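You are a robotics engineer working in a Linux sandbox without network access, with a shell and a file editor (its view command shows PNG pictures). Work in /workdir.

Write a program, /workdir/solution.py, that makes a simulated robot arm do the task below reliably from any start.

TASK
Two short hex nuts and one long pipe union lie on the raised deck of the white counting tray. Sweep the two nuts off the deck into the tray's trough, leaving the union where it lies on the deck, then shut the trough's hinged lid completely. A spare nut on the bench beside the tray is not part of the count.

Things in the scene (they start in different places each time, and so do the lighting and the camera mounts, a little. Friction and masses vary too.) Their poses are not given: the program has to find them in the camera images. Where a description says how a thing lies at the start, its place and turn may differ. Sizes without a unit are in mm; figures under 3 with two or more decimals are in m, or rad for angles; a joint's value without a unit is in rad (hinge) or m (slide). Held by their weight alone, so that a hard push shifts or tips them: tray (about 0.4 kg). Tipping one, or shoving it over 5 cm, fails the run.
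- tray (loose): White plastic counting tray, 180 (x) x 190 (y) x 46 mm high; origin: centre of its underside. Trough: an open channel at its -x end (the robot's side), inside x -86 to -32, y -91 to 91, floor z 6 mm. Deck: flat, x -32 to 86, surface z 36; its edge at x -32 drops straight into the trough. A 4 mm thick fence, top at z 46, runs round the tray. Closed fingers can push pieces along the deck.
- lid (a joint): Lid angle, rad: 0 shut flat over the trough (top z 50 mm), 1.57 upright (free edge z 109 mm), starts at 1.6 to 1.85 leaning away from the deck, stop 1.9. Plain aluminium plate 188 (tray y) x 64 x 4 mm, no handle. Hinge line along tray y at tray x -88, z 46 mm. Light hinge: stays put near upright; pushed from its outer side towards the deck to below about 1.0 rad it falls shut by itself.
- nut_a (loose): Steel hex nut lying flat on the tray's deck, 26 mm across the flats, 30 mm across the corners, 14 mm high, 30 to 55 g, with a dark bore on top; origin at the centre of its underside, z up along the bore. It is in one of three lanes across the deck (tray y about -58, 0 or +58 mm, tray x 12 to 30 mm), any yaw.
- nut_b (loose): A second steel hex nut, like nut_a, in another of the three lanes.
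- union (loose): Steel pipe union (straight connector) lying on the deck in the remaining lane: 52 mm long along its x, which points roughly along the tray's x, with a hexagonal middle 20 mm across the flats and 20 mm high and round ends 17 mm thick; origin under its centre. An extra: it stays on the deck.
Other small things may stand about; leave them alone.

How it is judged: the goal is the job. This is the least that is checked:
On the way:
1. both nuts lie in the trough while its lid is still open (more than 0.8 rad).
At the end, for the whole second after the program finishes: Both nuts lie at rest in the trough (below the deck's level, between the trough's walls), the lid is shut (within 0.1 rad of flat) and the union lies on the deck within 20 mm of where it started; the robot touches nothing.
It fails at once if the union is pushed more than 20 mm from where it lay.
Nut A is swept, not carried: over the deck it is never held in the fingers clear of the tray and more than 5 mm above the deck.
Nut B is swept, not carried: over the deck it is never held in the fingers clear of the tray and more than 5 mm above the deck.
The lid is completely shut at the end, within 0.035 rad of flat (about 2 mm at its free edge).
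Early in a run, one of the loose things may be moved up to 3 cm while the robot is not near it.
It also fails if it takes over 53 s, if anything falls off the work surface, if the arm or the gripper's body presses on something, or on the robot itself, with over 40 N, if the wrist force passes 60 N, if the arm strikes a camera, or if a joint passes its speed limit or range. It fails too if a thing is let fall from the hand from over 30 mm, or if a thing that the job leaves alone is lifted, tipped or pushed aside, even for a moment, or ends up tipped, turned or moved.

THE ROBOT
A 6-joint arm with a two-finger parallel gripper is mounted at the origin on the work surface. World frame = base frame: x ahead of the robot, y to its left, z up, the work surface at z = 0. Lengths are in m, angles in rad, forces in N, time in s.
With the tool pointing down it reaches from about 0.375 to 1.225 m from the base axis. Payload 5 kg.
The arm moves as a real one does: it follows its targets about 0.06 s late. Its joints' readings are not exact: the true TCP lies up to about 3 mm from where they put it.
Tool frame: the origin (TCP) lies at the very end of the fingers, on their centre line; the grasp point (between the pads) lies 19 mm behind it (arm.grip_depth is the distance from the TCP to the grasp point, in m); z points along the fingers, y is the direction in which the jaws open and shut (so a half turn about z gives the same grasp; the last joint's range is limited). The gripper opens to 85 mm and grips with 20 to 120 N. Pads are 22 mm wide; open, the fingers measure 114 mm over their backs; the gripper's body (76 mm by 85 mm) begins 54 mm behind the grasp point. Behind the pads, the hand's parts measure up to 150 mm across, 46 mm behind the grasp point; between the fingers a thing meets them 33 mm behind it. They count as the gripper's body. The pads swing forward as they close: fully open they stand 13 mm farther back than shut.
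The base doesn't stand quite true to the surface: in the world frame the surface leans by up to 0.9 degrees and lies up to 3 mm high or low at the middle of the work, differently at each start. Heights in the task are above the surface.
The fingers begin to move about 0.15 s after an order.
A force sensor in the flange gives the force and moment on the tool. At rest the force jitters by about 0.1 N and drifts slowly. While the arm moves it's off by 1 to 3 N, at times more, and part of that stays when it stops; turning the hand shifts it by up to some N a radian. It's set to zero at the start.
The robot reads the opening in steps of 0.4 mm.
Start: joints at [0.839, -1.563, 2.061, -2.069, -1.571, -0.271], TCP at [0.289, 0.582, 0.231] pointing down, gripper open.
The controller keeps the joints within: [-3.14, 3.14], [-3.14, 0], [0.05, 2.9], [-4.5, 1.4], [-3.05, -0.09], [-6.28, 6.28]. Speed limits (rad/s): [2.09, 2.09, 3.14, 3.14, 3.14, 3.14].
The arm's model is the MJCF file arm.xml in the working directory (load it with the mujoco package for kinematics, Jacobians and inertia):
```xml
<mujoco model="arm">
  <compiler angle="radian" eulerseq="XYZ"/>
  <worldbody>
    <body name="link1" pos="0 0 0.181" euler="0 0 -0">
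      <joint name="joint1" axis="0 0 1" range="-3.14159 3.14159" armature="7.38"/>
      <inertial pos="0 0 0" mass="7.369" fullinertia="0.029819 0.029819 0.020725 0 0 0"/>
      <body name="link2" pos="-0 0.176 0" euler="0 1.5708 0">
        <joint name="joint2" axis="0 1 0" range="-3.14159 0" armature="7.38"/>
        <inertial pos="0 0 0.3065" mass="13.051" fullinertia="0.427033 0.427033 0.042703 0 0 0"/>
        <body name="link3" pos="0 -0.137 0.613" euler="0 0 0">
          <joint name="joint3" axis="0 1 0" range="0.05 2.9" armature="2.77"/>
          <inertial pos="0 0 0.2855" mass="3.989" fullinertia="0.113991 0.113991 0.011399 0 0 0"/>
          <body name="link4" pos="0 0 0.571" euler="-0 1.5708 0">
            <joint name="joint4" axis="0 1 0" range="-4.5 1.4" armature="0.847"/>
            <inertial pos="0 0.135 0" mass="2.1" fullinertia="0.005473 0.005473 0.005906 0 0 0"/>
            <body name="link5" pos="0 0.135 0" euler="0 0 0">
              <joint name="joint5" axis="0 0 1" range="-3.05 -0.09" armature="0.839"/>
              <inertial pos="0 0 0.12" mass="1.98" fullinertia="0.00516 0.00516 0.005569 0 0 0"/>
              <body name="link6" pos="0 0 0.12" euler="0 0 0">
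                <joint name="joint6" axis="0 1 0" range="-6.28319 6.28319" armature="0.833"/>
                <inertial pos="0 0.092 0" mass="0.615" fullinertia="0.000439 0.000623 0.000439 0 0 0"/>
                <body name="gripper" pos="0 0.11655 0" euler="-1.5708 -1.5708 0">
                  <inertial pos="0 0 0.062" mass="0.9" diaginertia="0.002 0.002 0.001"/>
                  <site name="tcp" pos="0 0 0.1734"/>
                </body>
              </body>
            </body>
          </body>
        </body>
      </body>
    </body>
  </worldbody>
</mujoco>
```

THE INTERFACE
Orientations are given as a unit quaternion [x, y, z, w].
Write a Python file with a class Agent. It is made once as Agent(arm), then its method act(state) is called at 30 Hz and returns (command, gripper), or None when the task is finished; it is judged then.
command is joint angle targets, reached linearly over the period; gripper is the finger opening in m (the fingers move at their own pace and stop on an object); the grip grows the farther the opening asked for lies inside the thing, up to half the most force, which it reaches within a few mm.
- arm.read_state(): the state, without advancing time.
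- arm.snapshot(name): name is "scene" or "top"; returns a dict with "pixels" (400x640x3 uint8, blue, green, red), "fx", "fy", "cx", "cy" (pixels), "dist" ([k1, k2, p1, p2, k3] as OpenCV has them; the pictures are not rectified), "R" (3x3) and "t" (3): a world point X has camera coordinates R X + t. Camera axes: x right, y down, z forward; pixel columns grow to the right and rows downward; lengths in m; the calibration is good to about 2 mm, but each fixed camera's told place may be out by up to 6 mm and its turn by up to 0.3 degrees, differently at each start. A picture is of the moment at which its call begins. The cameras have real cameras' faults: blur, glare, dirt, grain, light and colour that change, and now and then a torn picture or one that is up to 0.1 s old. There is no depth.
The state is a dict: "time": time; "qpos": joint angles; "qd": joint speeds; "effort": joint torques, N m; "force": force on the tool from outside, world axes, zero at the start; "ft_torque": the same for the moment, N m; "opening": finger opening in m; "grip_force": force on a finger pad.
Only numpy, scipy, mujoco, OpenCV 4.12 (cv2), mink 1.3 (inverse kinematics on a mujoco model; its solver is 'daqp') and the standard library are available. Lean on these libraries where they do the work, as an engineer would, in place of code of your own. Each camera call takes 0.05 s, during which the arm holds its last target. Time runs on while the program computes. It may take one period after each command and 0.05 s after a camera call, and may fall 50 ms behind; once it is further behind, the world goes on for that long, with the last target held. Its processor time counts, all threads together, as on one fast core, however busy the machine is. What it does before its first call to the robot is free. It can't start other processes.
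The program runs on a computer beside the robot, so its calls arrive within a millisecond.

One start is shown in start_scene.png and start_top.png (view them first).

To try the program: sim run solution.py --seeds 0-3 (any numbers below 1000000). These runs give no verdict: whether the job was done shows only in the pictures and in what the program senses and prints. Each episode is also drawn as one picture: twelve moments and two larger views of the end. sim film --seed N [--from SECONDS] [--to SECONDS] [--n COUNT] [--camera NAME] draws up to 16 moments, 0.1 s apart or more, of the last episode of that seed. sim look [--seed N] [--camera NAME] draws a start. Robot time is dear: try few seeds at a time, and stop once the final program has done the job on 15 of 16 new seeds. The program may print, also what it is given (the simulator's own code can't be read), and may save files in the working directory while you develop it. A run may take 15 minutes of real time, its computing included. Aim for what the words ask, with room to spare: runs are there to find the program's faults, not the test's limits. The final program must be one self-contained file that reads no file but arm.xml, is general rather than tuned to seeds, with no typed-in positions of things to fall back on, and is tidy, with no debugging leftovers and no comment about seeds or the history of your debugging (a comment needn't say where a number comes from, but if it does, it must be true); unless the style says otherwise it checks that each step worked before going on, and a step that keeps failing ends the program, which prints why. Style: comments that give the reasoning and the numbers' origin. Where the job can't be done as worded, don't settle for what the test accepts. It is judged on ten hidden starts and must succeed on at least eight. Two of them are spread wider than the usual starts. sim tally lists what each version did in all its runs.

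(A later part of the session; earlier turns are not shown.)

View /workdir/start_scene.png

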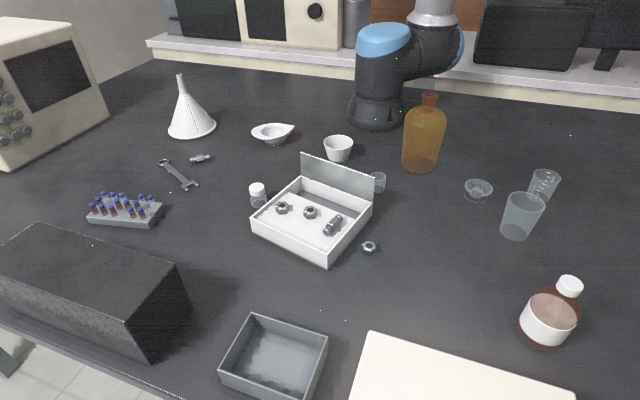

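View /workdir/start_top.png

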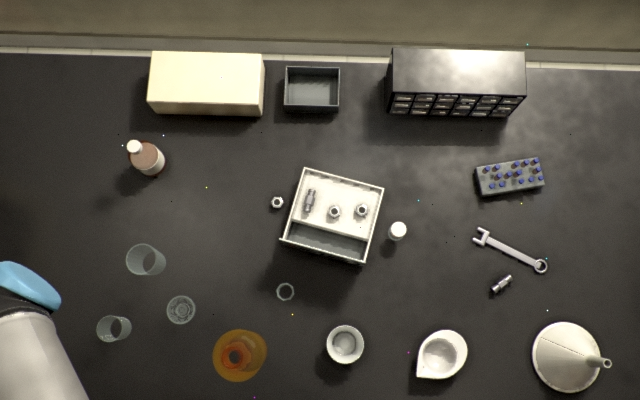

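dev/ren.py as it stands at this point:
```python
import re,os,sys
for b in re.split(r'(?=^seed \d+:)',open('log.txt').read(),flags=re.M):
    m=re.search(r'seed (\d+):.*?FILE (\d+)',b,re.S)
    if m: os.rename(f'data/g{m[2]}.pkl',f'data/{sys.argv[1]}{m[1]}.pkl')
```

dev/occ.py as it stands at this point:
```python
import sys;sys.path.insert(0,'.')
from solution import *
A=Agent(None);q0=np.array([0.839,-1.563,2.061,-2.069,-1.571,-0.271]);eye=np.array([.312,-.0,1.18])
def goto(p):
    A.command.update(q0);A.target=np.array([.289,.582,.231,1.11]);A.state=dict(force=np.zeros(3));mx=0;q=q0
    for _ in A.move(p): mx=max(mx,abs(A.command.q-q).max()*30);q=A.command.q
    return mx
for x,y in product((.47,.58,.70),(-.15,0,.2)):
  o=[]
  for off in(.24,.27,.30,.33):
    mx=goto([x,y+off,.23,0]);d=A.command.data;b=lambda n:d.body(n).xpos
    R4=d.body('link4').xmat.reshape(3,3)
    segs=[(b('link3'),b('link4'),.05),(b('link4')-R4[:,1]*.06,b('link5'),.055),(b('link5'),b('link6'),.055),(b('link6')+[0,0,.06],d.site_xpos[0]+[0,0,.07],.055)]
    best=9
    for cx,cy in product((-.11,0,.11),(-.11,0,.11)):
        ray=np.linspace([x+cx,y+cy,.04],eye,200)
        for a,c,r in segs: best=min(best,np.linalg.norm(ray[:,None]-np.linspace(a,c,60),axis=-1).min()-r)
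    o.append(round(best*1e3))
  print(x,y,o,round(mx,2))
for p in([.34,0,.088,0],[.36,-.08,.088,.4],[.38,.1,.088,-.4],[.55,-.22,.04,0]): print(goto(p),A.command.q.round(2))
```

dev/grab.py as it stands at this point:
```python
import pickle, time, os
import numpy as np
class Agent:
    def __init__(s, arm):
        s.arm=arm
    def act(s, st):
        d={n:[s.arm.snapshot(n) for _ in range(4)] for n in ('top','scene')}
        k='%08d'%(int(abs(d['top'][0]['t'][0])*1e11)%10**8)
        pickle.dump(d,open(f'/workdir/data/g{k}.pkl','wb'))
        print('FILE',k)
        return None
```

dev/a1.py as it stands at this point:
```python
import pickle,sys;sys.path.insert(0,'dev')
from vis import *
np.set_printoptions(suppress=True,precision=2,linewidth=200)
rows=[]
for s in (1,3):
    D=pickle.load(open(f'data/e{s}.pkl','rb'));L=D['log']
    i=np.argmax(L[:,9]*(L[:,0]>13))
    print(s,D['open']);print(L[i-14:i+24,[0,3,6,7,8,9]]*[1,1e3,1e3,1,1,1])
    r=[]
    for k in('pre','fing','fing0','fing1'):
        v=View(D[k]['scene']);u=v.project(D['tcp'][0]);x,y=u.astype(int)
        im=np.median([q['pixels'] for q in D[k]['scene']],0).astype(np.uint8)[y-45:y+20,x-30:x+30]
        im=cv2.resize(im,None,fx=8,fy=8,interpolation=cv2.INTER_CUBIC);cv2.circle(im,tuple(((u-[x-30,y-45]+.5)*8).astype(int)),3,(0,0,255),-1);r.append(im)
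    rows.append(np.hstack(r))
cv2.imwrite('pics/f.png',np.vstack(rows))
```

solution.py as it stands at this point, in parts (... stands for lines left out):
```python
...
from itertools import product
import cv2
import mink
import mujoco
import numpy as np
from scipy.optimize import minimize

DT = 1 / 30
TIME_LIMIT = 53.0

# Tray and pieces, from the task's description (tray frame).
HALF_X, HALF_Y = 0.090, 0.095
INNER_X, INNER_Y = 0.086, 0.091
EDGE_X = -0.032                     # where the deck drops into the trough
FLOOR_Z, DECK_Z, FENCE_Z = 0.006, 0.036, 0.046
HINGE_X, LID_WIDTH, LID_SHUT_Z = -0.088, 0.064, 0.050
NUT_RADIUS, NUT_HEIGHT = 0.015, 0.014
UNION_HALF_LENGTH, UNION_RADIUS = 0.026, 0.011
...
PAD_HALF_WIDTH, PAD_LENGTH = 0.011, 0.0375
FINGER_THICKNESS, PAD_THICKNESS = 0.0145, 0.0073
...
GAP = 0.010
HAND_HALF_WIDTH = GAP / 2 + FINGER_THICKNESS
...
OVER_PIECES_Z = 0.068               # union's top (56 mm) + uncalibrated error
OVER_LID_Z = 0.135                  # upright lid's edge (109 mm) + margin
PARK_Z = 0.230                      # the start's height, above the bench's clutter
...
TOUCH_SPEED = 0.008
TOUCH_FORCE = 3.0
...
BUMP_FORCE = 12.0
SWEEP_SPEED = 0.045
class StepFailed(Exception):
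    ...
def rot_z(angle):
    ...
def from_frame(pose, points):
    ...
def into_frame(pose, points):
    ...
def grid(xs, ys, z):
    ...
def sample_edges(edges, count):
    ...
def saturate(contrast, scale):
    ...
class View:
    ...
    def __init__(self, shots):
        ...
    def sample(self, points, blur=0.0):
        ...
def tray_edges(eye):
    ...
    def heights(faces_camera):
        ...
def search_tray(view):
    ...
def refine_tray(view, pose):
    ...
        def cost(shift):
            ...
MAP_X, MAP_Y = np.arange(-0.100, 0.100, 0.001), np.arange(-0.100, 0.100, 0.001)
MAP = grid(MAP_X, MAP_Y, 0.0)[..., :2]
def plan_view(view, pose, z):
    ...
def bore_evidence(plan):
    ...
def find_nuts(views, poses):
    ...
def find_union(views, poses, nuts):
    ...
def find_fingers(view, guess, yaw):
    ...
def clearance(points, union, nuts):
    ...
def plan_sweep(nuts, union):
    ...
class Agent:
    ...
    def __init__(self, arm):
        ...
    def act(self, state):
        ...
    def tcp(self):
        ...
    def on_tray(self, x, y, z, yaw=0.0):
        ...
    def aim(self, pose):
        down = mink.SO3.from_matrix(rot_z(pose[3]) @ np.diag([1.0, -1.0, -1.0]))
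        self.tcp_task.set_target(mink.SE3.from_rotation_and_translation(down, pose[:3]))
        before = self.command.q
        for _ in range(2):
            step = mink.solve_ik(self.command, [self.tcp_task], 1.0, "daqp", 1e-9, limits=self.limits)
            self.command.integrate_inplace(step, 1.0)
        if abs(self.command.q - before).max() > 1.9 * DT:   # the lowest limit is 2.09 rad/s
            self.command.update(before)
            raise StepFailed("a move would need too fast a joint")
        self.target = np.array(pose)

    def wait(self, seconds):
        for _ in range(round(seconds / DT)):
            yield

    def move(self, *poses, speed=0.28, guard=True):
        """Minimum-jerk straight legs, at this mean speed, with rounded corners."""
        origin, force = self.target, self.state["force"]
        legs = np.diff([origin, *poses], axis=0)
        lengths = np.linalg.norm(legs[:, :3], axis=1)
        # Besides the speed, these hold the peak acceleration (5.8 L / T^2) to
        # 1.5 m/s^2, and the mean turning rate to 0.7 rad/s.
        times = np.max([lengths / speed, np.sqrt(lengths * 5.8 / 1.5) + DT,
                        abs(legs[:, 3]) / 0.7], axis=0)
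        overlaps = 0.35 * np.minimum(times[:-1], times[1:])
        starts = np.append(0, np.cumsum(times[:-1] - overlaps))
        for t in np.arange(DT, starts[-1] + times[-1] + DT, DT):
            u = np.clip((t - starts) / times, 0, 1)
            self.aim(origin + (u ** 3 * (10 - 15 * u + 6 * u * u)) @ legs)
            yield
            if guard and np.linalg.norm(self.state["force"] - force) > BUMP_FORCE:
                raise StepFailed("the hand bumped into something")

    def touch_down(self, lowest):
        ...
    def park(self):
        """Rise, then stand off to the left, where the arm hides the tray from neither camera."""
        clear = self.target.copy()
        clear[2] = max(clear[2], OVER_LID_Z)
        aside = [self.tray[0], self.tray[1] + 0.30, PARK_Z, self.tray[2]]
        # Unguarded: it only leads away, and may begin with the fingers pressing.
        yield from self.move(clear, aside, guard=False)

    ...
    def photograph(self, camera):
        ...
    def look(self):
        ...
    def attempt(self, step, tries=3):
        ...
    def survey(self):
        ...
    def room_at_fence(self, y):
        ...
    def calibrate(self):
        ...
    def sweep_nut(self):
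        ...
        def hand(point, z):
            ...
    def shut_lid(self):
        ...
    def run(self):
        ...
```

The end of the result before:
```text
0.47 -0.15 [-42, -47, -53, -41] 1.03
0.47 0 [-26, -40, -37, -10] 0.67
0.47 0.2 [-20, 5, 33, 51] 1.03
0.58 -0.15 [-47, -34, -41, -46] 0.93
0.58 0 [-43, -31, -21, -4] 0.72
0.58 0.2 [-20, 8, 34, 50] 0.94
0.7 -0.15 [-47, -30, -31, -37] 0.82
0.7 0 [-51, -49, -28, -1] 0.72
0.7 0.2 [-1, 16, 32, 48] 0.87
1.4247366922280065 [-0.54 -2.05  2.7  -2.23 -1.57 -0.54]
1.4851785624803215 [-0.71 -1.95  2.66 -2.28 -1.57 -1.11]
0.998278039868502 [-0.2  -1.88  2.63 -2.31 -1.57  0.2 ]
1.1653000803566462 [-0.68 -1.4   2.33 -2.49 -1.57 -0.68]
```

```bash
cd /workdir; sed -i 's/for off in(.24,.27,.30,.33):/for off in(.28,.32,.36,.40,.44,.48,.52):/; s/goto(\[x,y+off,.23,0\])/goto([float(sys.argv[1]),off,.23,0])/; s/(-.15,0,.2)/(-.15,0,.1,.2)/; $d' dev/occ.py; for x in .45 .55; do python dev/occ.py $x; echo; done
```

```text
0.47 -0.15 [36, 67, 103, 142, 165, 179, 192] 1.03
0.47 0 [-28, -19, 16, 55, 95, 119, 136] 1.03
0.47 0.1 [-46, -38, -41, -2, 39, 74, 94] 1.03
0.47 0.2 [-47, -40, -47, -40, -11, 17, 50] 1.03
0.58 -0.15 [36, 67, 103, 142, 181, 207, 220] 1.03
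0.58 0 [-28, -19, 16, 55, 95, 133, 165] 1.03
0.58 0.1 [-27, -38, -41, -2, 39, 74, 112] 1.03
0.58 0.2 [-25, -40, -44, -40, -11, 17, 54] 1.03
0.7 -0.15 [72, 89, 115, 146, 182, 220, 252] 1.03
0.7 0 [39, 31, 41, 65, 97, 133, 172] 1.03
0.7 0.1 [40, 26, 10, 16, 42, 75, 113] 1.03
0.7 0.2 [29, 24, 11, -6, -7, 19, 54] 1.03

0.47 -0.15 [34, 70, 108, 127, 143, 157, 170] 0.94
0.47 0 [-52, -15, 23, 61, 80, 97, 114] 0.94
0.47 0.1 [-47, -46, -24, 10, 35, 54, 73] 0.94
0.47 0.2 [-47, -50, -48, -34, -12, 10, 30] 0.94
0.58 -0.15 [34, 70, 108, 144, 165, 180, 194] 0.94
0.58 0 [-52, -15, 23, 58, 94, 120, 138] 0.94
0.58 0.1 [-47, -46, -24, 3, 36, 73, 96] 0.94
0.58 0.2 [-47, -50, -48, -34, -21, 15, 51] 0.94
0.7 -0.15 [34, 70, 107, 144, 181, 207, 222] 0.94
0.7 0 [-49, -17, 21, 60, 95, 132, 167] 0.94
0.7 0.1 [-45, -50, -28, 5, 37, 73, 112] 0.94
0.7 0.2 [-41, -49, -46, -28, -18, 15, 53] 0.94
```

```bash
cd /workdir; python - <<'E'
s=open('solution.py').read()
s=s.replace("""        aside = [self.tray[0], self.tray[1] + 0.30, PARK_Z, self.tray[2]]
""","""        # From the arm's model: here the forearm clears the top camera's sight lines.
        aside = [self.tray[0] - 0.03, 0.39 + 0.7 * self.tray[1], PARK_Z, self.tray[2]]
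""").replace("speed=0.28, guard","speed=0.32, guard")
open('solution.py','w').write(s)
E
cat > dev/tail.py <<'E'

import pickle
_A=Agent
class Agent(_A):
    def __init__(s,arm):
        super().__init__(arm);s.rec=[];s.log=[]
    def photograph(s,c):
        shots=[s.arm.snapshot(c) for _ in range(3)];s.rec.append((c,s.state['time'],shots,s.tcp(),s.target.copy(),s.bench_z));return View(shots)
    def look(s):
        yield from super().look()
        print('DBG look %.1f'%s.state['time'],np.round(s.poses['top']*[1e3,1e3,57.3],1),np.round(s.poses['scene']*[1e3,1e3,57.3],1),np.round(np.array(s.nuts)*1e3).tolist(),np.round(s.union*[1e3,1e3,57.3]))
    def act(s,st):
        r=super().act(st);s.log.append((st['time'],*s.tcp(),*st['force'],st['opening'],st['grip_force']))
        if r is None:
            k='%08d'%(int(abs(s.rec[0][2][0]['t'][0])*1e11)%10**8)
            pickle.dump((s.rec,np.array(s.log)),open(f'/workdir/data/g{k}.pkl','wb'));print('FILE',k)
        return r
np.set_printoptions(suppress=True,precision=4,linewidth=200)
E
cat > dev/go.sh <<'E'
cd /workdir; cat solution.py dev/tail.py > dev/trial.py; sim run dev/trial.py --seeds $1 > log.txt; cat log.txt; python dev/ren.py r
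E
bash dev/go.sh 0-1; sim tally | tail -2
```

```text
seed 0: ran (13.33 s, 0.38 s of it while the program computed)
  peaks (forces smoothed over 0.04 s; joint_speed as a share of its limit): {'wrist_N': 9.49, 'joint_speed': 0.57}
  printed:
    DBG look 0.6 [554.4  34.7 -19.6] [537.8  29.9 -19.2] [[3.0, -2.0], [27.0, -57.0]] [26. 56. -6.]
    calibrate, try 1: a move would need too fast a joint
    DBG look 8.7 [553.9  34.9 -19.7] [537.9  30.  -19.1] [[4.0, -2.0], [28.0, -57.0]] [25. 56. -6.]
    calibrate, try 2: a move would need too fast a joint
    DBG look 10.6 [553.9  34.9 -19.7] [537.8  29.9 -19.2] [[4.0, -2.0], [28.0, -57.0]] [25. 56. -6.]
    calibrate, try 3: a move would need too fast a joint
    Stopped: calibrate failed 3 times.
    FILE 24427817
seed 1: ran (33.02 s, 0.64 s of it while the program computed)
  peaks (forces smoothed over 0.04 s; joint_speed as a share of its limit): {'wrist_N': 11.62, 'joint_speed': 0.5}
  printed:
    DBG look 0.6 [621.3  41.5  18.2] [632.2  34.   18.1] [[18.0, -59.0], [34.0, 59.0]] [20. -2.  0.]
    DBG fingers [4.6    1.8    1.3017] 0.6473656 -0.001301652931796446 8.15
    DBG look 8.7 [621.2  41.5  18. ] [632.3  34.1  18.1] [[34.0, 59.0], [18.0, -59.0]] [22. -3.  0.]
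    DBG sweep [0.034 0.059] [0.065 0.059 0.   ] 0.0 False 0.03625074208695035 [ 0.022 -0.003  0.   ] 11.7333
    DBG look 16.4 [621.3  41.6  17.8] [632.5  34.2  17.8] [[18.0, -59.0]] [22. -3.  0.]
    DBG sweep [ 0.018 -0.059] [ 0.049 -0.059  0.   ] 0.0 False 0.036205116972478565 [ 0.022 -0.003  0.   ] 19.65
    DBG look 24.3 [621.6  41.5  17.8] [632.7  34.1  17.9] [] [21. -3.  0.]
    DBG lid 0.0010572811980763264 29.5
    DBG look 31.7 [622.5  41.8  17.8] [633.8  34.5  17.9] [] [20. -3.  0.]
    Done.
    FILE 00339611
seed 0 drawn, picture: /workdir/pics/film_23_0.png
seed 1 drawn, picture: /workdir/pics/film_23_1.png
2 run
version 4, dev/trial.py: 2 runs, on seeds 0-1; peak wrist force 12 N, highest fall 6 mm, largest shift of a thing to be left alone 1 mm
The program as it stands hasn't run.
```

View /workdir/pics/film_23_1.png

```bash
cd /workdir; cat > dev/sheet.py <<'E'
import pickle,sys;sys.path.insert(0,'.')
from solution import *
rows=[]
for s in sys.argv[1:]:
    rec,L=pickle.load(open(f'data/r{s}.pkl','rb'));r=[];P={}
    tops=[x for x in rec if x[0]=='top']
    for c,t,sh,*_ in tops[-4:]:
        v=View(sh);p=refine_tray(v,search_tray(v))[0]
        im=np.clip(v.sample(from_frame(p,grid(np.arange(-.11,.11,.0008),np.arange(-.12,.12,.0008),.04))),0,255).astype(np.uint8)
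        im=cv2.cvtColor(im,cv2.COLOR_GRAY2BGR);cv2.putText(im,f'{s} {t:.0f}s',(5,14),0,.5,(0,255,255),1);r.append(im)
    while len(r)<4:r.append(r[0]*0)
    H=r[0].shape[0]
    f=[x for a,x in zip(rec,rec[1:]) if x[0]=='scene' and a[0]=='scene']
    if f:
        c,t,sh,tcp,tg,_=f[-1];bz=rec[-1][5];v=View(sh);seen,sc=find_fingers(v,tcp-[0,0,bz],tg[3])
        yy,zz=np.meshgrid(np.linspace(-.05,.05,H),np.linspace(.075,-.025,H));im=v.sample(np.stack([yy*0+.011,yy,zz],-1)@rot_z(tg[3]).T+seen)
        im=cv2.cvtColor(np.clip(im,0,255).astype(np.uint8),cv2.COLOR_GRAY2BGR);px=lambda y,z:(int((y+.05)*10*H),int((.075-z)*10*H))
        for g in(-1,1):cv2.rectangle(im,px(g*.006,0),px(g*.0123,.0375),(0,0,255),1)
        cv2.putText(im,f'{sc:.2f}',(5,14),0,.5,(0,255,255),1);r.append(im)
    else: r.append(np.zeros((H,H,3),np.uint8))
    v=View(rec[-1][2]);u=rec[-1][2][0];X=u['R']@np.array([p[0],p[1],.04])+u['t'];x,y=int(u['fx']*X[0]/X[2]+u['cx']),int(u['fy']*X[1]/X[2]+u['cy'])
    r.append(cv2.resize(u['pixels'][y-65:y+65,x-85:x+85],(int(H*170/130),H),interpolation=cv2.INTER_CUBIC))
    rows.append(np.hstack(r))
cv2.imwrite('pics/f.png',np.vstack(rows))
E
python dev/sheet.py 1
```

View /workdir/pics/f.png

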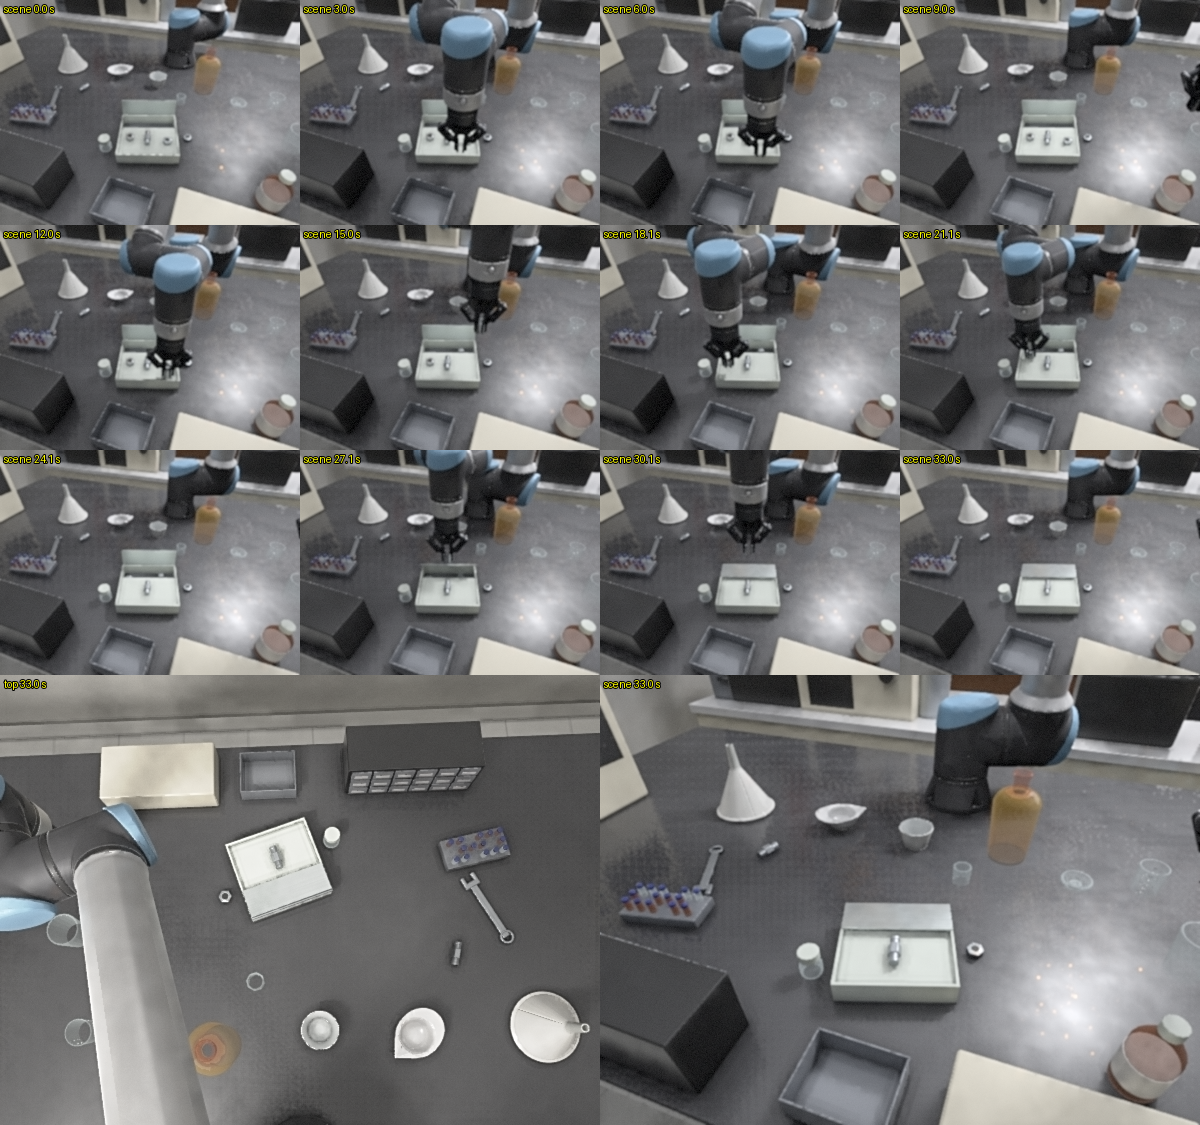

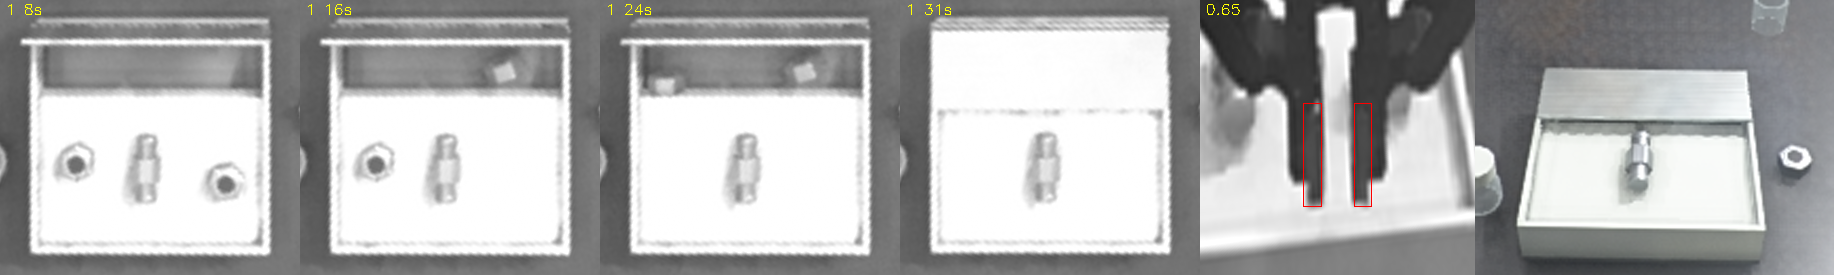

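```bash
cd /workdir; python - <<'E'
s=open('solution.py').read()
s=s.replace("""        if abs(self.command.q - before).max() > 1.9 * DT:   # the lowest limit is 2.09 rad/s
""","""        if np.any(abs(self.command.q - before) > 0.9 * JOINT_SPEED_LIMITS * DT):
""").replace("TIME_LIMIT = 53.0\n","TIME_LIMIT = 53.0\nJOINT_SPEED_LIMITS = np.array([2.09, 2.09, 3.14, 3.14, 3.14, 3.14])\n")
open('solution.py','w').write(s)
E
cat > dev/spd.py <<'E'
import sys;sys.path.insert(0,'.')
from solution import *
q0=np.array([0.839,-1.563,2.061,-2.069,-1.571,-0.271]);W=np.zeros(6)
for x,y,a in product((.46,.72),(-.18,0,.22),(-.6,.6)):
    A=Agent(None);A.command.update(q0);A.target=np.array([.289,.582,.231,1.11]);A.state=dict(force=np.zeros(3));A.tray=np.array([x,y,a]);mx=np.zeros(6);q=q0
    def seq():
        p=A.on_tray(.088,0,.068);p[3]=np.arctan2(.2-p[1],1.05-p[0]);yield from A.move([*p[:2],.135,p[3]],p);yield from A.park()
        for yy,w in((-.06,-.4),(.06,.4)):
            yield from A.move(A.on_tray(.05,yy,.135,w),A.on_tray(.05,yy,.06,w));yield from A.move(A.on_tray(-.023,yy,.04,w),speed=.045);yield from A.park()
        yy=np.clip(-from_frame(A.tray,(HINGE_X,0,0))[1],-.05,.05)
        yield from A.move(A.on_tray(-.136,yy,.15),A.on_tray(-.136,yy,.088));yield from A.move(A.on_tray(-.046,yy,.05),speed=.06);yield from A.park()
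    q1=9
    try:
        for _ in seq(): mx=np.maximum(mx,abs(A.command.q-q)*30/JOINT_SPEED_LIMITS);q=A.command.q;q1=min(q1,q[0])
    except StepFailed as e: print(e)
    print(x,y,a,mx.round(2),round(np.degrees(q1)))
E
python dev/spd.py; bash dev/go.sh 0,4,6,8,11; sim tally | tail -2; python dev/sheet.py 0 4 6 8 11
```

View /workdir/pics/f.png

```text
0.46 -0.18 -0.6 [0.7  0.27 0.16 0.26 0.   0.74] -50
0.46 -0.18 0.6 [0.84 0.29 0.15 0.28 0.   0.65] -61
0.46 0 -0.6 [0.7  0.41 0.23 0.29 0.   0.78] -31
0.46 0 0.6 [0.8  0.4  0.22 0.29 0.   0.59] -39
0.46 0.22 -0.6 [0.53 0.36 0.28 0.27 0.   0.62] -4
0.46 0.22 0.6 [0.58 0.35 0.26 0.25 0.   0.46] -11
0.72 -0.18 -0.6 [0.49 0.24 0.15 0.17 0.   0.58] -33
0.72 -0.18 0.6 [0.48 0.23 0.15 0.18 0.   0.46] -37
0.72 0 -0.6 [0.46 0.22 0.23 0.18 0.   0.6 ] -20
0.72 0 0.6 [0.44 0.21 0.22 0.18 0.   0.44] -21
0.72 0.22 -0.6 [0.4  0.24 0.29 0.18 0.   0.56] -3
0.72 0.22 0.6 [0.38 0.22 0.24 0.17 0.   0.4 ] -7
seed 0: ran (32.43 s, 0.55 s of it while the program computed)
  peaks (forces smoothed over 0.04 s; joint_speed as a share of its limit): {'wrist_N': 12.2, 'joint_speed': 0.64}
  printed:
    DBG look 0.5 [554.4  34.7 -19.6] [537.8  29.9 -19.2] [[3.0, -2.0], [27.0, -57.0]] [26. 56. -6.]
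    DBG fingers [-10.8    -4.5    -3.306] 0.76003444 0.0033060398269465913 7.7083
    DBG look 8.2 [553.9  34.9 -19.7] [537.8  29.9 -19.2] [[4.0, -2.0], [28.0, -57.0]] [25. 56. -6.]
    DBG sweep [ 0.004 -0.002] [ 0.035 -0.002  0.   ] 0.0 False 0.03614913178710581 [ 0.025   0.056  -0.1047] 11.3917
    DBG look 15.4 [554.3  34.8 -19.7] [538.1  29.8 -19.2] [[28.0, -57.0]] [25. 56. -6.]
    DBG sweep [ 0.028 -0.057] [ 0.059 -0.057  0.   ] 0.0 False 0.03568392141469408 [ 0.025   0.056  -0.1047] 18.775
    DBG look 23.5 [554.5  34.6 -19.6] [538.3  29.7 -19. ] [] [25. 56. -6.]
    DBG lid -0.0005053407954869749 28.8083
    DBG look 31.1 [569.2  29.6 -19.5] [539.   28.9 -18.6] [] [12. 57. -6.]
    Done.
    FILE 24427817
seed 4: ran (33.51 s, 0.79 s of it while the program computed)
  peaks (forces smoothed over 0.04 s; joint_speed as a share of its limit): {'wrist_N': 15.45, 'joint_speed': 0.59}
  printed:
    DBG look 0.5 [525.2 113.  -17.3] [517.4 114.1 -16.6] [[36.0, -57.0], [53.0, 53.0]] [31.  3.  0.]
    DBG fingers [-10.1     -1.7     -2.7478] 0.6853963 0.0027478354574763247 7.625
    DBG look 8.2 [525.5 113.2 -17.2] [517.6 114.2 -16.5] [[36.0, -57.0], [52.0, 54.0]] [31.  3.  0.]
    DBG sweep [ 0.036 -0.057] [ 0.067 -0.057  0.   ] 0.0 False 0.036315745686257686 [0.031 0.003 0.   ] 11.4833
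    DBG look 16.4 [525.7 113.2 -17. ] [517.8 114.1 -16.3] [[51.0, 54.0]] [32.  3.  0.]
    DBG sweep [0.051 0.054] [0.082 0.054 0.   ] 0.0 True 0.04569714231935644 [0.032 0.003 0.   ] 19.1583
    DBG look 24.8 [525.8 113.1 -17.1] [518.1 114.1 -16.5] [] [36.  3.  0.]
    DBG lid 0.0008030712356381919 29.8833
    DBG look 32.2 [527.3 112.5 -16.9] [518.9 111.5 -16.6] [] [35.  4.  0.]
    Done.
    FILE 90652653
seed 6: ran (32.73 s, 0.58 s of it while the program computed)
  peaks (forces smoothed over 0.04 s; joint_speed as a share of its limit): {'wrist_N': 12.39, 'joint_speed': 0.49}
  printed:
    DBG look 0.6 [644.9  52.6  -4.8] [646.7  53.   -4.7] [[47.0, 48.0], [-1.0, 2.0]] [ 30. -56.   6.]
    DBG fingers [ 0.4     1.1    -1.4074] 0.73672813 0.0014074480371567971 8.0
    DBG look 8.5 [644.9  52.5  -4.9] [646.9  53.5  -4.7] [[0.0, 2.0], [47.0, 48.0]] [ 32. -56.   6.]
    DBG sweep [0.    0.002] [0.031 0.002 0.   ] 0.0 False 0.03649742725845691 [ 0.032  -0.056   0.1047] 11.65
    DBG look 15.6 [645.2  52.6  -4.9] [647.3  53.5  -4.7] [[47.0, 48.0]] [ 30. -56.   6.]
    DBG sweep [0.047 0.048] [0.082 0.048 0.   ] 0.0 True 0.0461800713451274 [ 0.03   -0.056   0.1047] 18.2667
    DBG look 23.9 [645.4  52.5  -5. ] [647.3  53.5  -4.7] [] [ 30. -56.   6.]
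    DBG lid 0.0008153916042350773 29.1
    Stopped: the cameras disagree on where the tray is.
    FILE 04530560
seed 8: ran (32.59 s, 0.68 s of it while the program computed)
  peaks (forces smoothed over 0.04 s; joint_speed as a share of its limit): {'wrist_N': 12.72, 'joint_speed': 0.58}
  printed:
    DBG look 0.6 [524.3 124.2  11.4] [530.4 127.1  11.4] [[42.0, 11.0], [15.0, 56.0]] [ 39. -57.   6.]
    DBG fingers [6.7    1.1    0.1962] 0.7620379 -0.00019620119217282628 7.4833
    DBG look 8.0 [524.3 124.3  11.2] [530.5 127.   11.2] [[42.0, 11.0], [15.0, 56.0]] [ 39. -56.   6.]
    DBG sweep [0.042 0.011] [0.082 0.011 0.   ] 0.0 True 0.04598975333187712 [ 0.039  -0.056   0.1047] 10.775
    DBG look 16.5 [524.7 124.3  11.2] [530.8 127.2  11.3] [[15.0, 56.0]] [ 39. -57.   6.]
    DBG sweep [0.015 0.056] [0.046 0.056 0.   ] 0.0 False 0.03620095078883011 [ 0.039  -0.057   0.1047] 19.55
    DBG look 23.8 [524.9 124.4  11.1] [531.  127.1  11.1] [] [ 39. -56.   6.]
    DBG lid 0.00027286492977837695 29.05
    DBG look 31.3 [526.7 124.7  11.6] [531.5 127.2  11.4] [] [ 28. -57.   0.]
    Done.
    FILE 99440727
seed 11: ran (33.82 s, 0.57 s of it while the program computed)
  peaks (forces smoothed over 0.04 s; joint_speed as a share of its limit): {'wrist_N': 12.3, 'joint_speed': 0.69}
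  printed:
    DBG look 0.6 [580.6 -39.1 -18.8] [584.8 -38.7 -18.8] [[38.0, -49.0], [24.0, 55.0]] [37. 10.  6.]
    DBG fingers [-1.     -1.      0.9574] 0.7230511 -0.0009574242776443226 8.425
    DBG look 9.0 [580.6 -39.1 -18.7] [583.4 -42.4 -18.7] [[38.0, -47.0], [24.0, 57.0]] [35.  9. -6.]
    DBG sweep [ 0.038 -0.047] [ 0.069 -0.047  0.   ] 0.0 False 0.03619787596371003 [ 0.035   0.009  -0.1047] 12.3667
    DBG look 17.3 [579.8 -38.7 -18.9] [584.9 -38.3 -18.8] [[24.0, 55.0]] [37. 10.  6.]
    DBG sweep [0.024 0.055] [0.055 0.055 0.   ] 0.0 False 0.03573546502765283 [0.037  0.01   0.1047] 20.4667
    DBG look 24.9 [580.2 -38.8 -19. ] [584.  -42.6 -18.8] [] [37. 14.  6.]
    DBG lid -0.001299070315282841 30.2917
    DBG look 32.5 [581.2 -39.1 -18.9] [592.  -45.3 -18.4] [] [29. 13.  6.]
    Done.
    FILE 76174920
seed 0 drawn, picture: /workdir/pics/film_28_0.png
seed 4 drawn, picture: /workdir/pics/film_28_4.png
seed 6 drawn, picture: /workdir/pics/film_28_6.png
seed 8 drawn, picture: /workdir/pics/film_28_8.png
seed 11 drawn, picture: /workdir/pics/film_28_11.png
5 run
version 5, dev/trial.py: 5 runs, on seeds 0,4,6,8,11; peak wrist force 15 N, highest fall 7 mm, largest shift of a thing to be left alone 1 mm
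The program as it stands hasn't run.
```

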